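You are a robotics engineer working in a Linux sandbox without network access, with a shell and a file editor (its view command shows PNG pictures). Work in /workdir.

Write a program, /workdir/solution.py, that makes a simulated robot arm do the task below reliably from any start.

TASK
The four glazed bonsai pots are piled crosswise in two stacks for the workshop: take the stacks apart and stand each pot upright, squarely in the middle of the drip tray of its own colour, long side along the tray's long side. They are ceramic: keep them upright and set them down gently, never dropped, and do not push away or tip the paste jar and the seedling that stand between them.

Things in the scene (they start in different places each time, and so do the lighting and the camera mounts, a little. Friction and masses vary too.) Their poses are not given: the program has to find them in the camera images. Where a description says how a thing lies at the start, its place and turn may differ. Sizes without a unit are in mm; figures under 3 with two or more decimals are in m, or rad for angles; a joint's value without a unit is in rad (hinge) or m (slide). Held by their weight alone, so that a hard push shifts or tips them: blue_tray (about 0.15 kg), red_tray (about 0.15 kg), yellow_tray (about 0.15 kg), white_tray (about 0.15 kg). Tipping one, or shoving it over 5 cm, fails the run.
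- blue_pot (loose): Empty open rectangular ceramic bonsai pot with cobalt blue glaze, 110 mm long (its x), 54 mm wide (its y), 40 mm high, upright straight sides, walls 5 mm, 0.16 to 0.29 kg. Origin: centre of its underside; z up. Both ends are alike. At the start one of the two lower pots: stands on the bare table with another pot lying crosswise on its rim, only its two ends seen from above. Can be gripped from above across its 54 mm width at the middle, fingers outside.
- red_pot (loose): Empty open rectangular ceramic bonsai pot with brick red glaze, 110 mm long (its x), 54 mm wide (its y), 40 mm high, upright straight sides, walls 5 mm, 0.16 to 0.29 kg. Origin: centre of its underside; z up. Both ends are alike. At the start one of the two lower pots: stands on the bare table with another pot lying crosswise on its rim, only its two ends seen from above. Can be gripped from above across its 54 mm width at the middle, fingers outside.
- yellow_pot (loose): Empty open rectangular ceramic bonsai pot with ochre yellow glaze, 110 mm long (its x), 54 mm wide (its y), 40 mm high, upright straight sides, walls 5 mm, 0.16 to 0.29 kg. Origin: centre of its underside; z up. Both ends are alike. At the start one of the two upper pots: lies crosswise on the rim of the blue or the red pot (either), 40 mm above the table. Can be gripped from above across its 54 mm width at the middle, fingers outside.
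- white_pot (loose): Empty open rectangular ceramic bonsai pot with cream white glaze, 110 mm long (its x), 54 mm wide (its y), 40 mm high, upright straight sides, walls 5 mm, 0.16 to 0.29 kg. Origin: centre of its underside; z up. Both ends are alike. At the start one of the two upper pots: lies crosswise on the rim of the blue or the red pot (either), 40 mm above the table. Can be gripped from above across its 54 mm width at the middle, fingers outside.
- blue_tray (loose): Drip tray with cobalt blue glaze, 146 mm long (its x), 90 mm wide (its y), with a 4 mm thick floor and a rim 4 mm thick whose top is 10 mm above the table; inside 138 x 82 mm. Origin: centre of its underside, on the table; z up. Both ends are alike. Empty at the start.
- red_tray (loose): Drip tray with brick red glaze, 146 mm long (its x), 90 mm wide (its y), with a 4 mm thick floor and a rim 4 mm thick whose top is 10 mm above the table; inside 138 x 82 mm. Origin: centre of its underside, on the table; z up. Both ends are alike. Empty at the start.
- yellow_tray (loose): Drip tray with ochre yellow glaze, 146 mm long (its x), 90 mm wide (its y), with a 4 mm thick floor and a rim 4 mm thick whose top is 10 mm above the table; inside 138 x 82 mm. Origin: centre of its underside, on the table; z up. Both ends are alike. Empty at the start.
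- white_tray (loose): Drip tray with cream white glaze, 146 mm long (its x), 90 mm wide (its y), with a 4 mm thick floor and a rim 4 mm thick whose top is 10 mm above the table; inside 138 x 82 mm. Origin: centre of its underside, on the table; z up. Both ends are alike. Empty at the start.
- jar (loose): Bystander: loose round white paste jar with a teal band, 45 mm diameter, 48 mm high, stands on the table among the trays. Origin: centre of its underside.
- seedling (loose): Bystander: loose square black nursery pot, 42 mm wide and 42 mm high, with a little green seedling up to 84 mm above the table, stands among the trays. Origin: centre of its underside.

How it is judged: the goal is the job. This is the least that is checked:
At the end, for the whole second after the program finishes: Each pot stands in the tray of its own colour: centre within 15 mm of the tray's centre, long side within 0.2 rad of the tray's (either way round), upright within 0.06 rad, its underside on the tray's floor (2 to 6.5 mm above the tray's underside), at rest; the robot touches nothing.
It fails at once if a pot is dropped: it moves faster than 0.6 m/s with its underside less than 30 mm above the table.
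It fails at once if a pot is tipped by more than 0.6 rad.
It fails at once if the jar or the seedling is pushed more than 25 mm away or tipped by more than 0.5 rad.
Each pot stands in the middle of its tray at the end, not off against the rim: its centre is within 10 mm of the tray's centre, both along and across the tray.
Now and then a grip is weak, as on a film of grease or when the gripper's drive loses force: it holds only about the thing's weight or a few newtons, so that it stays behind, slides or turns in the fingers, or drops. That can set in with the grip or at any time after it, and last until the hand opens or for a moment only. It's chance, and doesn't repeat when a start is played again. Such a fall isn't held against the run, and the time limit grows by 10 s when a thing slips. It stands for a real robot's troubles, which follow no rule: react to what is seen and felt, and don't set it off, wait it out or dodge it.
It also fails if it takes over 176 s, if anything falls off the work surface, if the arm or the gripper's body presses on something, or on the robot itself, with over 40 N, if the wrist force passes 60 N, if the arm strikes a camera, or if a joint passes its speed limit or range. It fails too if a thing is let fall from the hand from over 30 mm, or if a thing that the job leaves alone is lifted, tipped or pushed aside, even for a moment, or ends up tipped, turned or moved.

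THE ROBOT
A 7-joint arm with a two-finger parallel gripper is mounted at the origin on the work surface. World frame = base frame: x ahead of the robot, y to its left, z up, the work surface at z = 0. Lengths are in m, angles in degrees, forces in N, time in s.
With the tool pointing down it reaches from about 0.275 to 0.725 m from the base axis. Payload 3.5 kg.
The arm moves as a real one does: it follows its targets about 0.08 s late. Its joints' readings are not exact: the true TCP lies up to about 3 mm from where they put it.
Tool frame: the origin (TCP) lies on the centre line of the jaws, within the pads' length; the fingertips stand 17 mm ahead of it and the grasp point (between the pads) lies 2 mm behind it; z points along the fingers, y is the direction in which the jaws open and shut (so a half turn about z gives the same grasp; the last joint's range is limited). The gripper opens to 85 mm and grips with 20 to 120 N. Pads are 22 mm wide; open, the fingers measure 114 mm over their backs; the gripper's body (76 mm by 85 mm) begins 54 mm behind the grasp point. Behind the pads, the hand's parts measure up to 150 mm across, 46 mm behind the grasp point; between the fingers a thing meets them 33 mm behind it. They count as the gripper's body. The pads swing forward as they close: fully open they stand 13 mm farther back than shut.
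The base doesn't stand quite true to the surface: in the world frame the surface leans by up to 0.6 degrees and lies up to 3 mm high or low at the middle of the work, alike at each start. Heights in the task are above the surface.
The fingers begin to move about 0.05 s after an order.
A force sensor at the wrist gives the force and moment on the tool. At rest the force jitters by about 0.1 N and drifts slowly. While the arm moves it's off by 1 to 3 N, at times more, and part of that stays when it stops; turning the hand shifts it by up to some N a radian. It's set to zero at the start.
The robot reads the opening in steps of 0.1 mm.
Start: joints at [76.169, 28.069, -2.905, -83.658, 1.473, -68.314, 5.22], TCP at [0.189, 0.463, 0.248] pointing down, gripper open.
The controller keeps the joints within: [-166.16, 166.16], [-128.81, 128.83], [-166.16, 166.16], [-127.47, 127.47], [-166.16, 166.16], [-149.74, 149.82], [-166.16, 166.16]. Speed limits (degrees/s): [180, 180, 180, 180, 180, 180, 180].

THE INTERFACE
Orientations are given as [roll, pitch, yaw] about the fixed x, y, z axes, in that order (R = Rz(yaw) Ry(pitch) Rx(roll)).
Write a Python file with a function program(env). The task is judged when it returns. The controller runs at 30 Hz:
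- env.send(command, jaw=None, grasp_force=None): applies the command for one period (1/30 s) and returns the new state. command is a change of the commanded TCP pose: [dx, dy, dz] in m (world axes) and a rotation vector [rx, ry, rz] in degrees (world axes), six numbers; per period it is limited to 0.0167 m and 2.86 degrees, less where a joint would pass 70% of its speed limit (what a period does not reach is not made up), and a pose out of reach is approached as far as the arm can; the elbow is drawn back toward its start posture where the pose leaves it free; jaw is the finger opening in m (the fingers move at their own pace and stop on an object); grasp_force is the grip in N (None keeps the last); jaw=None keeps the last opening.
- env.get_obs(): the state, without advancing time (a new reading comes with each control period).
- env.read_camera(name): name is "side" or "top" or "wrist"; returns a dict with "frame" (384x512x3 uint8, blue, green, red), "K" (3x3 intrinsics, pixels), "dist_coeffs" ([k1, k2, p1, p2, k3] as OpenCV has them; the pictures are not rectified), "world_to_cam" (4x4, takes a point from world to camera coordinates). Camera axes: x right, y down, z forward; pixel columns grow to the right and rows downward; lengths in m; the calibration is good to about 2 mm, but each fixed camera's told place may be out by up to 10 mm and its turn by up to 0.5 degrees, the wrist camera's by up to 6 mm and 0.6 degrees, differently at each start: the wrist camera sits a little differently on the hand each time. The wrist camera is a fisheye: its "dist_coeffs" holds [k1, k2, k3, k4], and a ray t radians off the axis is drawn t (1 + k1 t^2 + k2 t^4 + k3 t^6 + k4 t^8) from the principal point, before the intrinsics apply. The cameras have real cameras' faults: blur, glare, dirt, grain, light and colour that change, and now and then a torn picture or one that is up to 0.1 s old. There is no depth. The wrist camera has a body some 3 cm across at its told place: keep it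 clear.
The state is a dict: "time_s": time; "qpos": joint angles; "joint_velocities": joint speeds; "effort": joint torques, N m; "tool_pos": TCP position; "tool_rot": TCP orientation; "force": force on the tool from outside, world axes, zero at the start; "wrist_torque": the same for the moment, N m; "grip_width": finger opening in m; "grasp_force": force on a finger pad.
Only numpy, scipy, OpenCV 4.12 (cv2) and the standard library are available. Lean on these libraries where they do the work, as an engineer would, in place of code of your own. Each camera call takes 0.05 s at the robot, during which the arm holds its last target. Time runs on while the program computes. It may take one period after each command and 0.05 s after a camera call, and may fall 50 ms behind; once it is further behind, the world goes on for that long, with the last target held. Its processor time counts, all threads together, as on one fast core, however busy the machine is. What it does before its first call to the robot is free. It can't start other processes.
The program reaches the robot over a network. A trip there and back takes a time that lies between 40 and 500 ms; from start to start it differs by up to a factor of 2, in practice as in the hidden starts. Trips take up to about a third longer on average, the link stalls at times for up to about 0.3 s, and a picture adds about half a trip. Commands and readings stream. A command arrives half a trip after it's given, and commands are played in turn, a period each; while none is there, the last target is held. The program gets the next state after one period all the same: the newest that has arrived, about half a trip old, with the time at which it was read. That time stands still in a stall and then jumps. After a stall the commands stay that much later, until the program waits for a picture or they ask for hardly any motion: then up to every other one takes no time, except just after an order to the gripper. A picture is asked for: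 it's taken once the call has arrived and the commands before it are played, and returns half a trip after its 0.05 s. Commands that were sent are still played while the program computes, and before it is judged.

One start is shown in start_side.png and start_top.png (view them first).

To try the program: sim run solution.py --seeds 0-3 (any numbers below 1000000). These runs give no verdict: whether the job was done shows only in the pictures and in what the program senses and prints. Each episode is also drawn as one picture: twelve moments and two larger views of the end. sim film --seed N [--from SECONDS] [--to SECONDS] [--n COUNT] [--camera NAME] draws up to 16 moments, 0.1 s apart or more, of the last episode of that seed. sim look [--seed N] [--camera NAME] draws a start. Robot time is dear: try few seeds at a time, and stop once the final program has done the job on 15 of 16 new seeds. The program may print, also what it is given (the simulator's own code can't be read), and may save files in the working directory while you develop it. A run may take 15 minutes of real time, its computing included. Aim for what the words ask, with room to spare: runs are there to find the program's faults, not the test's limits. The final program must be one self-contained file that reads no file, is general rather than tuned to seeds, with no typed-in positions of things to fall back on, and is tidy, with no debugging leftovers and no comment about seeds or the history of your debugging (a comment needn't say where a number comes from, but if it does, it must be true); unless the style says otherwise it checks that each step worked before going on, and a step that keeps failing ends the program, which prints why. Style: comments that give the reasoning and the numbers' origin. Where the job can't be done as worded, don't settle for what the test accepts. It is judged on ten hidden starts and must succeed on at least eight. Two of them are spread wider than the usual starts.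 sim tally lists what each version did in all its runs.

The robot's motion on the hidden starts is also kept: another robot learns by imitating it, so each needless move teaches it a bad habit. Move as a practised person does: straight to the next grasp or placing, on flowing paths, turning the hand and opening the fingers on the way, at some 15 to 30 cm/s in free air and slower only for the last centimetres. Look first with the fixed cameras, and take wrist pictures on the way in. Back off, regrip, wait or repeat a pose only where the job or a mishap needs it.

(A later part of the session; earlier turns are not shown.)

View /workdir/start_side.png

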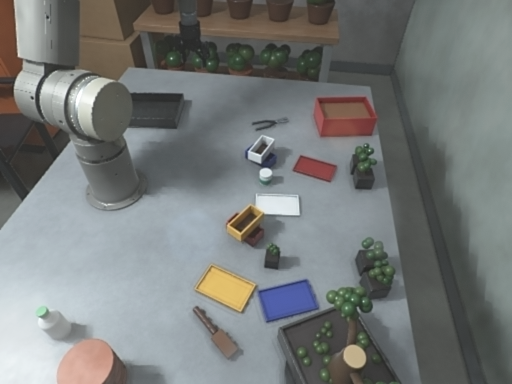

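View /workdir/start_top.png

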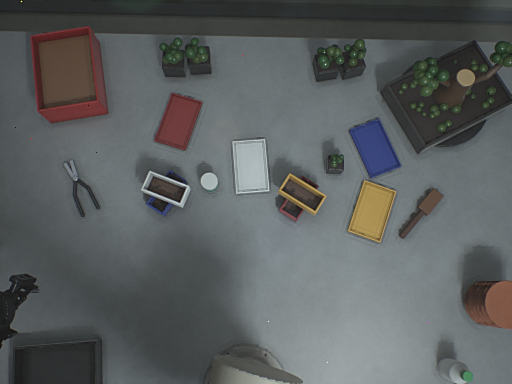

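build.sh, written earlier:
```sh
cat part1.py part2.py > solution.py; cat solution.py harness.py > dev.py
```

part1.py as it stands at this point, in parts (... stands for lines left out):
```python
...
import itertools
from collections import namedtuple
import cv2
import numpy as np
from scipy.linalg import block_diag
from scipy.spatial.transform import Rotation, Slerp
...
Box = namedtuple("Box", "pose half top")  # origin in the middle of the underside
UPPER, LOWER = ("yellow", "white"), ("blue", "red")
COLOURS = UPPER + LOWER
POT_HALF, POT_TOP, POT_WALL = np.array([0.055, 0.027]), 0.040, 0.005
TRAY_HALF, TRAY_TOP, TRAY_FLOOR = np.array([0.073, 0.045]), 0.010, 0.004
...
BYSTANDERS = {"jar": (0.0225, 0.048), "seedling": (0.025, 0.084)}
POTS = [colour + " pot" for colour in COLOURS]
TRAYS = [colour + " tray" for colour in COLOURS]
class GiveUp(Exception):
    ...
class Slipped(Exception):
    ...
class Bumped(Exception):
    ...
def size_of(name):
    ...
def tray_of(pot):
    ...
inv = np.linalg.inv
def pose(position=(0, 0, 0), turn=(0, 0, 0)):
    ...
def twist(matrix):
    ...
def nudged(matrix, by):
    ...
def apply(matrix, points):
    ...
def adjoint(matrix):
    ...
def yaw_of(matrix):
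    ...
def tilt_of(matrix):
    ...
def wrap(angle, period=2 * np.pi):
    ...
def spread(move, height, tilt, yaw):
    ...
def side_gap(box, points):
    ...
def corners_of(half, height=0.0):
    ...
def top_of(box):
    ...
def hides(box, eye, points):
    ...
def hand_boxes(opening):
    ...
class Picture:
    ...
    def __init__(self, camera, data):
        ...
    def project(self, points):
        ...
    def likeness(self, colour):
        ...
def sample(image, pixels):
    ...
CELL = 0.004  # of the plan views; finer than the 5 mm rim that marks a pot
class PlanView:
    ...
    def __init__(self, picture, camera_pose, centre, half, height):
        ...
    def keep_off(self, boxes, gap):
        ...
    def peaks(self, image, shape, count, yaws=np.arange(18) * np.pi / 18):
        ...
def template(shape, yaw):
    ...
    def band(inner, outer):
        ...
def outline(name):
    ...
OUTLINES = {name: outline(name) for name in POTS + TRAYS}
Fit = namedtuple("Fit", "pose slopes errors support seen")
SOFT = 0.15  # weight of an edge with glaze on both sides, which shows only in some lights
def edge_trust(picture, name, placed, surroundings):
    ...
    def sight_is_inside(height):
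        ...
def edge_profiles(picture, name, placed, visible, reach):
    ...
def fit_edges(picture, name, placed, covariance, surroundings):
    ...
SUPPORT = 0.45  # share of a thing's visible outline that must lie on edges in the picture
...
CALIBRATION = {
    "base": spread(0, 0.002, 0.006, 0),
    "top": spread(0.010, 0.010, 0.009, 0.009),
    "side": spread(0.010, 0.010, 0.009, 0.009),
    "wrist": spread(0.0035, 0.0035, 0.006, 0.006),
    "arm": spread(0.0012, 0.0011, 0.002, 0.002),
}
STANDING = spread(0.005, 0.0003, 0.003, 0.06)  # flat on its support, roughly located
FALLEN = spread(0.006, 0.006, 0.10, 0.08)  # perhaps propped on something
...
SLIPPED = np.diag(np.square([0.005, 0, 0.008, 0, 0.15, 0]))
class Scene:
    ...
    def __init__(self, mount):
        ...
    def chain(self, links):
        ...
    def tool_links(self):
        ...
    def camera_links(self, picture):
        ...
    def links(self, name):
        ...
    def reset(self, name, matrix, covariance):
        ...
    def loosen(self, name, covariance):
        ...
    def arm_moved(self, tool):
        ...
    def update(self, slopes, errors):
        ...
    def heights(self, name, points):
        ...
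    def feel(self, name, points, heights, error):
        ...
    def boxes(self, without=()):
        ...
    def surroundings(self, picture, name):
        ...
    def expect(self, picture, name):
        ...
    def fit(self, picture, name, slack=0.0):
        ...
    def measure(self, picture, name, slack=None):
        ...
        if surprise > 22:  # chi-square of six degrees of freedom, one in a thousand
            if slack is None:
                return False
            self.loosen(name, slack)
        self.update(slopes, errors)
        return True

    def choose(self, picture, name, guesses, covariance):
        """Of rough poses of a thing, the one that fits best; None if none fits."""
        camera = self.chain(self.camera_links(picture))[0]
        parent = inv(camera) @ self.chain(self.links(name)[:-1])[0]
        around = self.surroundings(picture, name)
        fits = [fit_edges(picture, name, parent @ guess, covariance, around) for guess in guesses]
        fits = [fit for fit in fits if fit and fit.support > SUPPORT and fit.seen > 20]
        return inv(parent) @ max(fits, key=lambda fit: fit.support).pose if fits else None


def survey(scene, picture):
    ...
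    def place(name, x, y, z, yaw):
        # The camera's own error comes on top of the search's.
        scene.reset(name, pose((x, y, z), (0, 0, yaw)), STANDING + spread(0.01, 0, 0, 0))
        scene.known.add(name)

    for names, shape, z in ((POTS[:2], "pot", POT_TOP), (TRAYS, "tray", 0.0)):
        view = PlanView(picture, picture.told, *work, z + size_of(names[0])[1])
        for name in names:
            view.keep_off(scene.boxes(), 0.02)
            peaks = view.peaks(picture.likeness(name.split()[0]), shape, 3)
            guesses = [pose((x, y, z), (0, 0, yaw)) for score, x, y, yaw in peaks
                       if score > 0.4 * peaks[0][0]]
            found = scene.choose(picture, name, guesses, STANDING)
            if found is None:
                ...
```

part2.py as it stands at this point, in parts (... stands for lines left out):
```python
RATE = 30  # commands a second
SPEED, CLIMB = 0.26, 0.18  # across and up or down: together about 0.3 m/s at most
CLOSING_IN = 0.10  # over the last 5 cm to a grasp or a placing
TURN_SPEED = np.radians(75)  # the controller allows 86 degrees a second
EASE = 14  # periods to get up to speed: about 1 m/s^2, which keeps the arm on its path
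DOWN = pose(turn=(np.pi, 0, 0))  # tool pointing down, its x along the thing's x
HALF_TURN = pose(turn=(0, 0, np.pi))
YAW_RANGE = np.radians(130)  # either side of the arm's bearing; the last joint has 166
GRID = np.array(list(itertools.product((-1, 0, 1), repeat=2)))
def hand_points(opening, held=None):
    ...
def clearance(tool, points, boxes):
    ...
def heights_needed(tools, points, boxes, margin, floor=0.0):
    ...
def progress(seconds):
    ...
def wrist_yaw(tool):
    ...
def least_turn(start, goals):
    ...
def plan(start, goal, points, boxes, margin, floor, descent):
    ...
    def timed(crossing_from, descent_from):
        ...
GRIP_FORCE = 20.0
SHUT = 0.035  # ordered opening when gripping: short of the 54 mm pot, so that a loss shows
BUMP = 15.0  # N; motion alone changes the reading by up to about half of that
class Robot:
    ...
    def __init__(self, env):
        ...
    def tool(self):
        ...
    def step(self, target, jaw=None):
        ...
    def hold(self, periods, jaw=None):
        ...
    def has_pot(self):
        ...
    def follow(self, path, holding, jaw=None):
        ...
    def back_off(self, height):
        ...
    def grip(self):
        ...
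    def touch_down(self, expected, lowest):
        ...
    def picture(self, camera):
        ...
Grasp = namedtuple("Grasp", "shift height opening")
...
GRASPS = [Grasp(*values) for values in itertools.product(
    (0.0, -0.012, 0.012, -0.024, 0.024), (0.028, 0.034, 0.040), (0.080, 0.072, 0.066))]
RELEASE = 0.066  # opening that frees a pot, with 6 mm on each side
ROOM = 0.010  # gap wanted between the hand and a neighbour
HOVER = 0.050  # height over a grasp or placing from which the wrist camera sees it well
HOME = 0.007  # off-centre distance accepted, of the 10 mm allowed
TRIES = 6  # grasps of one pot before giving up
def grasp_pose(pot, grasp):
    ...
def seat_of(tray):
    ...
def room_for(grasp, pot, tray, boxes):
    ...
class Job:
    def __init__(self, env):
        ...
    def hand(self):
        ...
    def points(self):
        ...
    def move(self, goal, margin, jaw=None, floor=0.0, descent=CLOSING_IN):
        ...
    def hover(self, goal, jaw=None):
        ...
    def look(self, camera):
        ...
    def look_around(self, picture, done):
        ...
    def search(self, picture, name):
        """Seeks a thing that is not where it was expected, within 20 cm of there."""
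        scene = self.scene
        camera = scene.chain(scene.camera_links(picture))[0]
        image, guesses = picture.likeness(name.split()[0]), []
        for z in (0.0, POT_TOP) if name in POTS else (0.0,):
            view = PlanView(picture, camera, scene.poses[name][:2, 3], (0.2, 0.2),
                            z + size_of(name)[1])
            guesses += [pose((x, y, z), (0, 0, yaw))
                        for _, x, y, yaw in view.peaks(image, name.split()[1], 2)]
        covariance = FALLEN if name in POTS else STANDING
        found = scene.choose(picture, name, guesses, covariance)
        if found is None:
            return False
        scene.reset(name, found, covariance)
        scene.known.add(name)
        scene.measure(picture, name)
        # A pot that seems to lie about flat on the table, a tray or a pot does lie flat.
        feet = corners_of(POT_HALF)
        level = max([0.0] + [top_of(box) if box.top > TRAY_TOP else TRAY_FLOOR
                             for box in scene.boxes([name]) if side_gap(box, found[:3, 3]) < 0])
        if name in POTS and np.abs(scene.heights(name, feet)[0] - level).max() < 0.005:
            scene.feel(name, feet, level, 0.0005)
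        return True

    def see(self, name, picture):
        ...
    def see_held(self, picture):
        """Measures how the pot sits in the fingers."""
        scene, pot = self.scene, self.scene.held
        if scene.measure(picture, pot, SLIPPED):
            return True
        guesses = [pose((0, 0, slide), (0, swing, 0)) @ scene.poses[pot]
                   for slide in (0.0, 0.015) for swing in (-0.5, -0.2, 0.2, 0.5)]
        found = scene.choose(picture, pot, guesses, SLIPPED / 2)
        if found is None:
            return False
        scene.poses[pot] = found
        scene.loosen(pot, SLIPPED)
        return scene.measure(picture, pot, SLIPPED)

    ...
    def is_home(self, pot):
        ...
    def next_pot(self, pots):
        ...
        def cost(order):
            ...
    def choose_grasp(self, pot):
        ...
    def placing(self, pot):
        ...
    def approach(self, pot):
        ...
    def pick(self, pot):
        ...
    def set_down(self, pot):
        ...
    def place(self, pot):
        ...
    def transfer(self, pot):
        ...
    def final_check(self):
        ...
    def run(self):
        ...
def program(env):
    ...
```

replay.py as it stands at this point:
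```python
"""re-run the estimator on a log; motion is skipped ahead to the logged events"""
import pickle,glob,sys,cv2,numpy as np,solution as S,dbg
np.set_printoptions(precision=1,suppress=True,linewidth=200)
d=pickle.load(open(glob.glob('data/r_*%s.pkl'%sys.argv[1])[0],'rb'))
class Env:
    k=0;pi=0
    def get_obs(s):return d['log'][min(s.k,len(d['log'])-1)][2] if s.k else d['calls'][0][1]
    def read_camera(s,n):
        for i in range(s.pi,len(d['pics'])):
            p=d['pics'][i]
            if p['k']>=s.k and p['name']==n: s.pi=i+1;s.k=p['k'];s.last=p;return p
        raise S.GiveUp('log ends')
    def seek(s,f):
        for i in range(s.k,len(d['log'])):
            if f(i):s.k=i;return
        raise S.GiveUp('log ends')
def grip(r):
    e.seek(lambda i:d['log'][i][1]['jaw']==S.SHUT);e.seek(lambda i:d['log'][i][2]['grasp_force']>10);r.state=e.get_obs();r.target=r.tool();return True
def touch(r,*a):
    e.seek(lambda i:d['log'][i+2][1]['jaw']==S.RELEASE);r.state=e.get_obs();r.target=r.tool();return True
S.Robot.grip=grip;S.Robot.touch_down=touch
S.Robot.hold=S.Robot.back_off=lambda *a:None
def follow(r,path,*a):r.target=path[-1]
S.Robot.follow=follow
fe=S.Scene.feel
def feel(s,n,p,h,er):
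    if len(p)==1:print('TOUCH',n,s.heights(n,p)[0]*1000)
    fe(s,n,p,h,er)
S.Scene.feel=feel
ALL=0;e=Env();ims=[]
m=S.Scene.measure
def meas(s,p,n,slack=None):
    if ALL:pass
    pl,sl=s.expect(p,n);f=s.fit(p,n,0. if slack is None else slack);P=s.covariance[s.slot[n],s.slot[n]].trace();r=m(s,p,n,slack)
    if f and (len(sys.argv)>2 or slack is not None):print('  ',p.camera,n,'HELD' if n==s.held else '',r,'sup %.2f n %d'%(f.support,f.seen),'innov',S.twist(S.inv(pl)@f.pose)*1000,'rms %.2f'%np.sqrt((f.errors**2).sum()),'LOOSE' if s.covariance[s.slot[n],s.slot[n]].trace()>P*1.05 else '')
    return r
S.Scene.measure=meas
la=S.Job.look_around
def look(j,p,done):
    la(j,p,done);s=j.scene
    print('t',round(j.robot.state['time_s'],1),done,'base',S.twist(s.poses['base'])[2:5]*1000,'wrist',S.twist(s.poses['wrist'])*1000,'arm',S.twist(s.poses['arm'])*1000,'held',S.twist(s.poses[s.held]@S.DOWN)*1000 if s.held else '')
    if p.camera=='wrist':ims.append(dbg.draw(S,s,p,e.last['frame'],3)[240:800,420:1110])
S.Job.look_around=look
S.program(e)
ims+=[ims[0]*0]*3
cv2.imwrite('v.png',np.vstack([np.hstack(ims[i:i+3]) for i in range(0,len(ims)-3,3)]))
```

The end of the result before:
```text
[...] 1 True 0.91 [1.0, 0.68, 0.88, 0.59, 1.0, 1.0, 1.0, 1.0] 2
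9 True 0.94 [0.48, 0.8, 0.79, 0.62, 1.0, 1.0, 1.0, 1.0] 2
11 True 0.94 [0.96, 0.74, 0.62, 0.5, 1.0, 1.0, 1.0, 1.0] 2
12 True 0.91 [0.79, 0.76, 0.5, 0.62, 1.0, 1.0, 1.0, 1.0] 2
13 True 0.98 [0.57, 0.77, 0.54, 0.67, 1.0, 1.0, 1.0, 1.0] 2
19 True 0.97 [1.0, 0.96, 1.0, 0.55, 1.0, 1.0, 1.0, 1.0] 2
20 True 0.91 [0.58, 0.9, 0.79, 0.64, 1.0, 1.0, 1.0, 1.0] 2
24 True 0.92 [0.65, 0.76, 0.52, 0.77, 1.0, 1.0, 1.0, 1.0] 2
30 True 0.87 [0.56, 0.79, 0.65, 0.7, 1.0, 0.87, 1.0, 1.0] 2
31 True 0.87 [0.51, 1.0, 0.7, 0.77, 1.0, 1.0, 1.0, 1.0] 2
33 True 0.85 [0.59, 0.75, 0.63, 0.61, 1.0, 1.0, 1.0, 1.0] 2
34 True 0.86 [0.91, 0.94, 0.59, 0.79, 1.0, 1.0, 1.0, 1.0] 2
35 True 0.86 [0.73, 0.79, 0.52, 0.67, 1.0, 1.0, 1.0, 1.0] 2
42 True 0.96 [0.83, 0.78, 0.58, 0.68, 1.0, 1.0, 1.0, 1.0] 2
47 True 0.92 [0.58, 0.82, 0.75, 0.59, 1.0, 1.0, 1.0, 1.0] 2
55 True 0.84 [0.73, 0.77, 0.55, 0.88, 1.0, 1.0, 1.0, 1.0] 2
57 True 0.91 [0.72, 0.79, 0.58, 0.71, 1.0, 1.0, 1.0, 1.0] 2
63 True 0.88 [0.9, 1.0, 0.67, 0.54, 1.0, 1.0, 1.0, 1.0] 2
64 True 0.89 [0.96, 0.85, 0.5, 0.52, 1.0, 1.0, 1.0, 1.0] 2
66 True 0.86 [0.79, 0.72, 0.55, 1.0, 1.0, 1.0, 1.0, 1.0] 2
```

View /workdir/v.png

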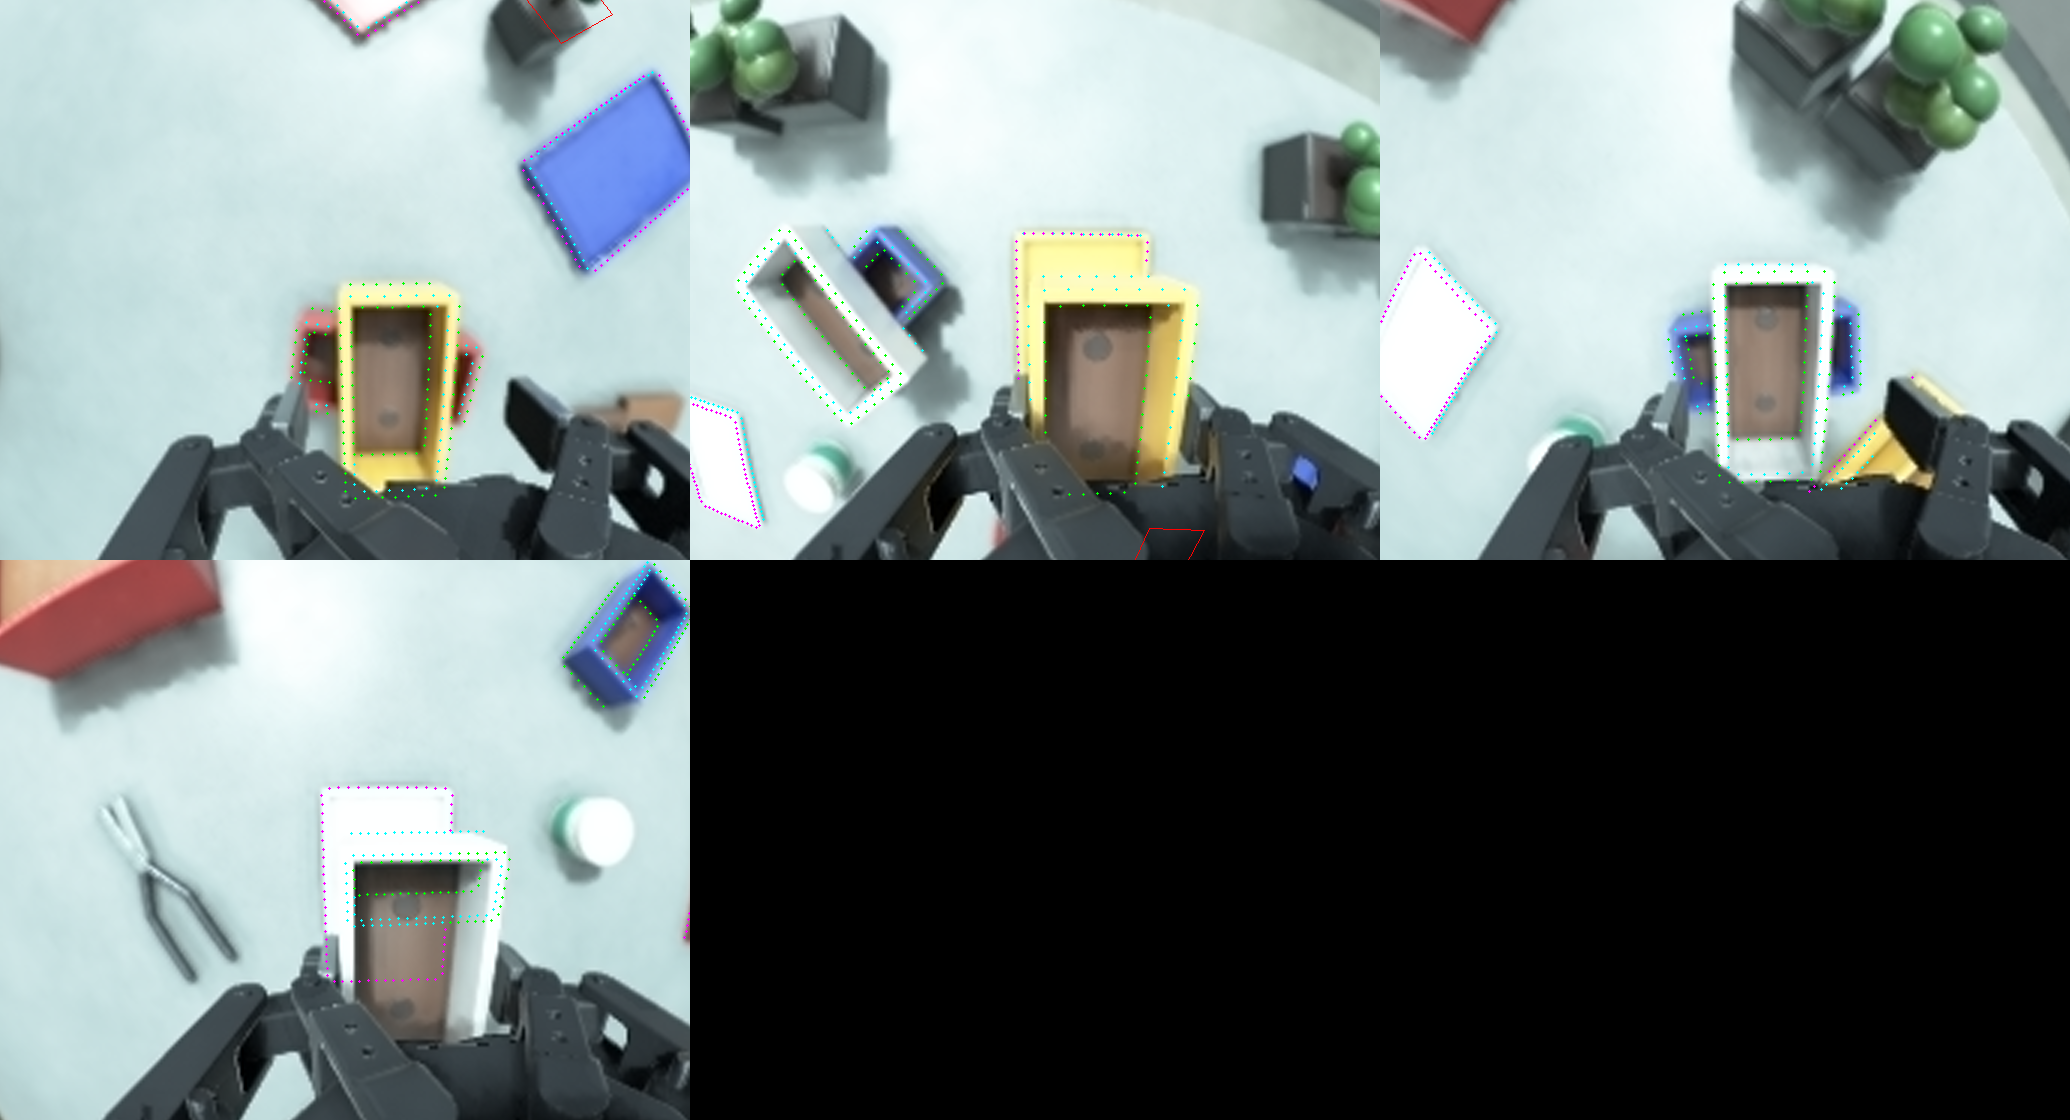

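```bash
cd /workdir; python3 - <<'E'
def rep(a,b):
    global s
    assert s.count(a)==1,a
    s=s.replace(a,b)
s=open('part1.py').read()
rep("def choose(self, picture, name, guesses, covariance):","def choose(self, picture, name, guesses, covariance, support):")
rep("fit.support > SUPPORT and","fit.support > support and")
rep("found = scene.choose(picture, name, guesses, STANDING)\n","# From up here a rim is 2 pixels wide, so less is asked; the wrist will check.\n            found = scene.choose(picture, name, guesses, STANDING, SUPPORT / 2)\n")
open('part1.py','w').write(s)
s=open('part2.py').read()
rep("guesses, covariance)\n","guesses, covariance, SUPPORT)\n")
rep("guesses, SLIPPED / 2)","guesses, SLIPPED / 2, SUPPORT)")
open('part2.py','w').write(s)
s=open('replay.py').read()
rep("def follow(r,path,*a):r.target=path[-1]",'''def follow(r,path,holding,*a):
    r.target=path[-1]
    if holding:
        for i in range(e.k,len(d['log'])):
            if d['log'][i][1]['jaw'] not in (None,S.SHUT):break
            if d['log'][i][2]['grip_width']<.049:
                e.k=i;r.state=e.get_obs();raise S.Slipped(r.tool())
ih=S.Job.is_home
S.Job.is_home=lambda j,p: j.scene.held==p or ih(j,p)''')
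open('replay.py','w').write(s)
E
sh build.sh; for f in $(ls data/r_* | tail -12); do python3 replay.py $(basename $f .pkl | cut -c3-) > $f.txt; tail -1 $f.txt; done;  cat data/r_*.txt | grep -E "wrist .* sup" | awk '{for(i=1;i<=NF;i++)if($i=="sup")print $(i+1),$0}' | sort -n | head -30; echo; grep -h HELD data/r_*.txt | cut -c1-120;  grep -h TOUCH data/r_*.txt | tr -d 'a-zA-Z[]\n'
```

```text
All four pots stand in their trays.
All four pots stand in their trays.
Stopped: log ends.
All four pots stand in their trays.
All four pots stand in their trays.
All four pots stand in their trays.
All four pots stand in their trays.
All four pots stand in their trays.
All four pots stand in their trays.
All four pots stand in their trays.
All four pots stand in their trays.
All four pots stand in their trays.
0.19    wrist white tray  False sup 0.19 n 29 innov [-1.6 -2.1 -0.  -0.2 -0.  -9.2] rms 0.60 
0.35    wrist white tray  False sup 0.35 n 72 innov [ 0.7 -1.2  0.1 -0.1 -0.  10.5] rms 0.76 
0.45    wrist red pot HELD True sup 0.45 n 43 innov [ 0.8 -0.  -0.6 -3.   5.4  3.4] rms 2.11 
0.45    wrist red pot HELD True sup 0.45 n 46 innov [ 0.4  0.1  0.2 -1.3 12.4 -1.5] rms 2.24 
0.45    wrist yellow pot HELD True sup 0.45 n 42 innov [-0.9 -0.1 -0.5 -0.5  3.   0.7] rms 1.74 
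0.45    wrist yellow pot HELD True sup 0.45 n 45 innov [ 0.1 -1.   0.6 -1.  31.9  1.2] rms 1.39 
0.46    wrist blue pot  True sup 0.46 n 42 innov [  1.7   1.1  -0.4   0.2   1.5 -24.4] rms 2.18 
0.47    wrist red pot HELD True sup 0.47 n 37 innov [-0.2 -0.1 -1.6  2.1 13.  -1. ] rms 1.22 
0.50    wrist blue pot  True sup 0.50 n 38 innov [  5.    0.8   0.1  -0.   -0.2 -12.3] rms 1.79 
0.50    wrist blue pot  True sup 0.50 n 48 innov [ 0.2 -0.7 -0.9  0.  -3.6 -3.1] rms 2.14 
0.50    wrist blue pot  True sup 0.50 n 74 innov [ 1.5 -0.3 -0.9  2.   1.8 11.4] rms 3.38 
0.50    wrist blue pot HELD True sup 0.50 n 49 innov [-2.4 -0.1 -6.1 -2.4 68.5 -0.2] rms 1.82 
0.50    wrist red pot  True sup 0.50 n 41 innov [ 0.4 -0.7  0.2  0.   1.   3.8] rms 1.53 
0.50    wrist red pot  True sup 0.50 n 48 innov [ 0.6 -0.2 -0.1  0.   0.8 -0.7] rms 2.21 
0.50    wrist white pot HELD True sup 0.50 n 39 innov [-0.5  0.3  0.6 -1.6 16.9 -1.4] rms 1.43 
0.50    wrist yellow pot HELD True sup 0.50 n 40 innov [ 0.8 -4.  -2.   0.2  8.3  0.8] rms 1.39 
0.50    wrist yellow pot HELD True sup 0.50 n 44 innov [ 0.1  6.9  0.2 -2.6 16.7  5.3] rms 1.82 
0.52    wrist blue pot HELD True sup 0.52 n 38 innov [-0.4 -0.2 -1.2  2.6 12.5 -1.2] rms 1.35 
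0.52    wrist white pot  True sup 0.52 n 87 innov [ 5.1  0.8  0.8  0.9  0.8 15.2] rms 2.48 
0.52    wrist white pot  True sup 0.52 n 89 innov [ 1.4  2.7 -0.8 -0.4 -1.8  5.2] rms 2.70 
0.56    wrist red pot  True sup 0.56 n 89 innov [ 0.7 -0.2 -0.3  2.4 -0.1 -1.3] rms 2.77 
0.57    wrist blue pot  True sup 0.57 n 48 innov [ 0.7 -0.8 -0.2  0.2 -0.9 17.8] rms 2.12 
0.61    wrist white pot  True sup 0.61 n 47 innov [ 0.1 -1.5 -0.5 -0.2 -0.4 -0.2] rms 1.49 
0.61    wrist yellow pot  True sup 0.61 n 72 innov [-18.7  -7.4   5.9  -4.8   3.3  10.7] rms 2.51 
0.64    wrist blue pot HELD True sup 0.64 n 45 innov [  1.9   0.3  -0.8  -2.6 -32.    4.2] rms 2.11 
0.64    wrist yellow pot HELD True sup 0.64 n 44 innov [ 0.7 -5.7  0.3 -3.6 21.1  2.5] rms 1.77 
0.65    wrist white pot  True sup 0.65 n 58 innov [ 1.6  1.  -0.   0.6  0.5 -3.8] rms 1.52 
0.66    wrist yellow pot  True sup 0.66 n 53 innov [ 0.6  1.7 -0.2  0.9 -0.7  0.4] rms 2.81 
0.67    wrist red pot  True sup 0.67 n 48 innov [ 0.3 -0.3  0.1 -0.1 -0.1 -5.3] rms 2.26 
0.67    wrist red pot  True sup 0.67 n 48 innov [ 0.3 -1.2 -0.5 -0.2  0.1 -1.7] rms 2.39 

   wrist yellow pot HELD True sup 0.50 n 44 innov [ 0.1  6.9  0.2 -2.6 16.7  5.3] rms 1.82 
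   wrist red pot HELD True sup 0.45 n 46 innov [ 0.4  0.1  0.2 -1.3 12.4 -1.5] rms 2.24 
   wrist white pot HELD True sup 0.67 n 46 innov [-0.2  0.  -1.9 -1.7  2.2  5.6] rms 1.98 
   wrist blue pot HELD True sup 0.64 n 45 innov [  1.9   0.3  -0.8  -2.6 -32.    4.2] rms 2.11 
   wrist white pot HELD True sup 0.94 n 42 innov [-2.9 -4.9 -5.5 -2.7 66.4  1.3] rms 1.67 
   wrist yellow pot HELD True sup 0.45 n 42 innov [-0.9 -0.1 -0.5 -0.5  3.   0.7] rms 1.74 
   wrist blue pot HELD True sup 0.50 n 49 innov [-2.4 -0.1 -6.1 -2.4 68.5 -0.2] rms 1.82 
   wrist red pot HELD True sup 0.73 n 35 innov [-1.4  0.2  2.2 -0.8 51.7 -1.6] rms 2.10 
   wrist yellow pot HELD True sup 0.64 n 44 innov [ 0.7 -5.7  0.3 -3.6 21.1  2.5] rms 1.77 
   wrist white pot HELD True sup 0.67 n 42 innov [  1.6   0.2   0.2   1.1 -17.7  -2.4] rms 1.52 
   wrist yellow pot HELD True sup 0.45 n 45 innov [ 0.1 -1.   0.6 -1.  31.9  1.2] rms 1.39 
   wrist white pot HELD True sup 0.83 n 37 innov [-0.4  0.2  0.7 -0.3 13.9  2. ] rms 1.57 
   wrist red pot HELD True sup 0.93 n 35 innov [-1.3 -0.1  2.3 -0.4 52.2  1.4] rms 1.72 
   wrist blue pot HELD True sup 0.94 n 36 innov [ 0.8 -0.2 -0.6 -0.   3.4  0.4] rms 1.42 
   wrist white pot HELD True sup 1.00 n 34 innov [  0.6   2.5  -2.9  -0.8 -16.6   2. ] rms 1.88 
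   wrist yellow pot HELD True sup 0.75 n 47 innov [-0.3 -0.2 -3.2 -0.5 14.8  2.1] rms 1.62 
   wrist red pot HELD True sup 0.82 n 45 innov [ 0.1 -0.1 -2.6 -0.5 25.3  3.2] rms 1.96 
   wrist blue pot HELD True sup 0.86 n 48 innov [ 1.4 -0.   1.3  0.8  4.6  2.6] rms 1.69 
   wrist white pot HELD True sup 0.88 n 31 innov [ -0.   -0.6  -1.6  -0.6 -11.3  -2.6] rms 1.61 
   wrist blue pot HELD True sup 0.82 n 44 innov [ 0.4 -0.4 -1.7 -2.5 12.2  2.2] rms 1.72 
   wrist yellow pot HELD True sup 1.00 n 34 innov [-1.2  0.  -0.4 -1.7 37.2  1. ] rms 1.34 
   wrist red pot HELD True sup 0.45 n 43 innov [ 0.8 -0.  -0.6 -3.   5.4  3.4] rms 2.11 
   wrist white pot HELD True sup 0.93 n 35 innov [-0.9  1.  -0.1  1.3 23.3 -0.4] rms 1.46 
   wrist red pot HELD True sup 0.79 n 39 innov [-2.5 -0.2  0.7  1.5 84.1 -1.7] rms 1.87 
   wrist yellow pot HELD True sup 0.97 n 34 innov [-1.1  0.3  1.8 -2.1 47.1  0.4] rms 2.36 
   wrist blue pot HELD True sup 0.84 n 50 innov [  0.1   0.2  -0.   -0.4 -23.2  -1.3] rms 2.09 
   wrist yellow pot HELD True sup 0.50 n 40 innov [ 0.8 -4.  -2.   0.2  8.3  0.8] rms 1.39 
   wrist blue pot HELD True sup 0.52 n 38 innov [-0.4 -0.2 -1.2  2.6 12.5 -1.2] rms 1.35 
   wrist white pot HELD True sup 0.91 n 37 innov [-3.2 -0.1  0.8  1.6 60.1 -3.7] rms 1.76 
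   wrist red pot HELD True sup 0.47 n 37 innov [-0.2 -0.1 -1.6  2.1 13.  -1. ] rms 1.22 
   wrist yellow pot HELD True sup 0.82 n 33 innov [-2.4  2.8  0.2 -0.7 69.9  3.4] rms 1.76 
   wrist blue pot HELD True sup 0.88 n 39 innov [  1.3  -0.2  -0.    1.7 -18.7  -3.7] rms 1.58 
   wrist white pot HELD True sup 0.79 n 40 innov [-0.1 -0.1  0.1  1.1 -2.   0.2] rms 1.78 
   wrist red pot HELD True sup 0.78 n 41 innov [-2.5  0.1  1.3  0.5 74.9  0.9] rms 2.03 
   wrist yellow pot HELD True sup 0.78 n 38 innov [ -4.5  -3.5   2.7  -0.6 111.9  -4.1] rms 1.81 
   wrist white pot HELD True sup 0.50 n 39 innov [-0.5  0.3  0.6 -1.6 16.9 -1.4] rms 1.43 
   wrist blue pot HELD True sup 0.73 n 38 innov [  1.2  -0.3  -1.7   1.9 -10.2  -2.4] rms 1.51 
   wrist red pot HELD True sup 0.89 n 34 innov [-1.3  0.2  1.1 -3.  55.7  0.3] rms 1.72 
   wrist yellow pot HELD True sup 0.92 n 41 innov [-0.3 -1.4 -1.2 -0.7  8.1 -1.1] rms 1.36 
   wrist white pot HELD True sup 1.00 n 35 innov [-0.9 -0.1 -1.1 -1.  20.4  1.8] rms 1.64 
   wrist blue pot HELD True sup 1.00 n 36 innov [-0.6 -0.7 -0.6  0.6 22.9 -5.1] rms 1.71 
   wrist red pot HELD True sup 0.90 n 36 innov [-0.5 -0.1  0.5 -1.  32.2  0.2] rms 1.49 
   wrist yellow pot HELD True sup 0.94 n 39 innov [-0.8 -2.6  0.3 -2.8 41.6  0.9] rms 1.80 
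   wrist white pot HELD True sup 0.75 n 44 innov [-1.2 -0.4 -6.5  0.1 27.2  2. ] rms 1.54 
   wrist blue pot HELD True sup 1.00 n 25 innov [  2.2  -0.5  -5.2   0.3 -50.9  -5.5] rms 1.68 
   wrist red pot HELD True sup 0.77 n 36 innov [ 0.3 -0.3 -0.2 -0.7 19.3 -0.7] rms 1.88 
   4.1   4.2   4.7   4.8   8.   4.4   4.1   3.9   5.   4.3   3.5   3.7   3.   2.5   4.2   6.5   3.8   8.   3.1   2.4   3.4   5.6   5.8   4.8   4.9   7.7   2.8   2.5   4.5   6.6   5.4   4.6   3.6   5.4   1.6   3.9   4.8   5.4   4.7   5.7   4.1   3.7   4.9   2.2   4.3
```

```bash
cd /workdir; grep -l "white tray  False" data/*.txt; cat > res.py <<'E'
import sys,glob,numpy as np,collections,io,contextlib,importlib,subprocess,pickle
src=open('replay.py').read().replace("S.program(e)",'''
la2=S.Job.look_around
def look2(j,p,done):
    la2(j,p,done);s=j.scene
    if p.camera!='wrist':return
    for n in done:
        pl=s.expect(p,n)[0];tr=S.edge_trust(p,n,pl,s.surroundings(p,n));fall,_=S.edge_profiles(p,n,pl,tr>0,3);ed=S.OUTLINES[n][3][tr>0];tr=tr[tr>0]
        flip=pl[1,0]>0
        for k in set(ed):
            m=(ed==k)&(tr==1)
            if m.sum()>3:
                f=fall[m].mean(0);i=f[1:-1].argmax()+1;v=(f[i+1]-f[i-1])/max(2*(2*f[i]-f[i-1]-f[i+1]),1e-6)
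                print('RES',n.split()[1]+('H' if n==s.held else ''),k^int(flip),n.split()[0],(i+np.clip(v,-.5,.5))/2-3,f[i],m.sum())
S.Job.look_around=look2
S.program(e)''')
open('r2.py','w').write(src)
R=collections.defaultdict(list)
for f in sorted(glob.glob('data/r_*pkl'))[-12:]:
    for l in subprocess.run(['python3','r2.py',f[7:-4]],capture_output=True,text=True).stdout.split('\n'):
        if l[:3]=='RES':w=l.split();R[w[1],int(w[2]),w[3]=='white'].append([float(x) for x in w[4:]])
for k in sorted(R):a=np.array(R[k]);print(k,len(a),np.round(np.percentile(a[:,0],[15,50,85]),2),np.round(np.median(a[:,1:],0),2))
E
python3 res.py; python3 replay.py $(grep -l "white tray  False" data/*.txt | head -1 | cut -c8-26) | grep -A3 -B3 "tray  False"
```

View /workdir/v.png

```text
data/r_1799220898742456550.pkl.txt
('pot', 0, False) 27 [-1.44 -0.68 -0.31] [0.13 7.  ]
('pot', 0, True) 14 [-0.46 -0.04  2.75] [0.16 7.  ]
('pot', 1, False) 1 [0.39 0.39 0.39] [0.09 7.  ]
('pot', 1, True) 13 [0.21 0.59 2.11] [0.21 7.  ]
('pot', 2, False) 36 [-0.24 -0.01  0.14] [ 0.13 17.  ]
('pot', 2, True) 13 [-0.2  -0.13  0.22] [ 0.34 17.  ]
('pot', 3, False) 35 [0.39 0.54 0.84] [ 0.12 17.  ]
('pot', 3, True) 13 [-0.05  0.11  0.61] [ 0.41 17.  ]
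('pot', 5, False) 35 [-0.68 -0.24  0.07] [0.12 7.  ]
('pot', 7, False) 1 [-0.33 -0.33 -0.33] [ 0.14 17.  ]
('pot', 9, False) 36 [-0.06  0.17  0.42] [0.13 5.  ]
('pot', 9, True) 15 [0.17 0.33 0.45] [0.59 5.  ]
('pot', 11, False) 6 [0.51 0.83 1.34] [ 0.13 12.  ]
('pot', 11, True) 5 [0.22 0.39 0.43] [ 0.64 12.  ]
('pot', 12, False) 36 [-0.69 -0.13  0.37] [0.06 6.  ]
('pot', 12, True) 15 [-0.32 -0.02  0.18] [0.19 6.  ]
('pot', 14, False) 36 [-2.47 -1.11 -0.32] [ 0.09 15.  ]
('pot', 14, True) 15 [-2.75 -0.17  0.21] [ 0.23 15.  ]
('pot', 15, False) 30 [0.15 0.37 0.71] [ 0.11 15.  ]
('pot', 15, True) 10 [-0.03  0.23  0.45] [ 0.5 15. ]
('potH', 2, False) 33 [-0.32 -0.21 -0.07] [0.13 6.  ]
('potH', 2, True) 10 [-0.37 -0.31 -0.15] [0.16 6.  ]
('potH', 9, False) 34 [-0.26 -0.06  0.1 ] [0.15 5.  ]
('potH', 9, True) 11 [-0.06  0.    0.08] [0.65 5.  ]
('potH', 11, False) 3 [0.03 0.1  0.23] [0.15 7.  ]
('potH', 11, True) 1 [-0.04 -0.04 -0.04] [0.61 7.  ]
('potH', 12, False) 15 [-0.81  0.48  2.29] [0.02 6.  ]
('potH', 12, True) 4 [-1.63  0.74  1.83] [0.05 6.  ]
('potH', 14, False) 34 [-0.81 -0.44 -0.17] [ 0.07 15.  ]
('potH', 14, True) 11 [-0.31 -0.22 -0.08] [ 0.25 14.  ]
('potH', 15, False) 31 [-0.34 -0.06  0.23] [ 0.1 14. ]
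('potH', 15, True) 10 [-0.25 -0.04  0.11] [ 0.37 10.5 ]
('tray', 1, False) 32 [-0.06  0.06  0.27] [ 0.13 13.  ]
('tray', 1, True) 11 [-0.09  0.08  0.34] [ 0.25 13.  ]
('tray', 2, False) 2 [0.08 0.11 0.13] [0.16 4.5 ]
('tray', 2, True) 2 [-0.09  0.    0.1 ] [0.21 6.5 ]
('tray', 3, False) 31 [-0.08  0.04  0.19] [ 0.13 13.  ]
('tray', 3, True) 11 [-0.15  0.02  0.14] [ 0.22 13.  ]
('tray', 5, False) 2 [-0.04 -0.02  0.  ] [ 0.13 13.  ]
   wrist white pot  True sup 0.52 n 87 innov [ 5.1  0.8  0.8  0.9  0.8 15.2] rms 2.48 
t 15.0 ['white pot'] base [-0.5 -0.2 -4.8] wrist [-2.4 -5.3  1.1  4.2 -0.7  3.4] arm [ 1.5 -0.1  0.3  0.   0.2  0.2] held 
   wrist white pot HELD True sup 0.67 n 42 innov [  1.6   0.2   0.2   1.1 -17.7  -2.4] rms 1.52 
   wrist white tray  False sup 0.19 n 29 innov [-1.6 -2.1 -0.  -0.2 -0.  -9.2] rms 0.60 
   wrist white tray  False sup 0.35 n 72 innov [ 0.7 -1.2  0.1 -0.1 -0.  10.5] rms 0.76 
Stopped: log ends.
```

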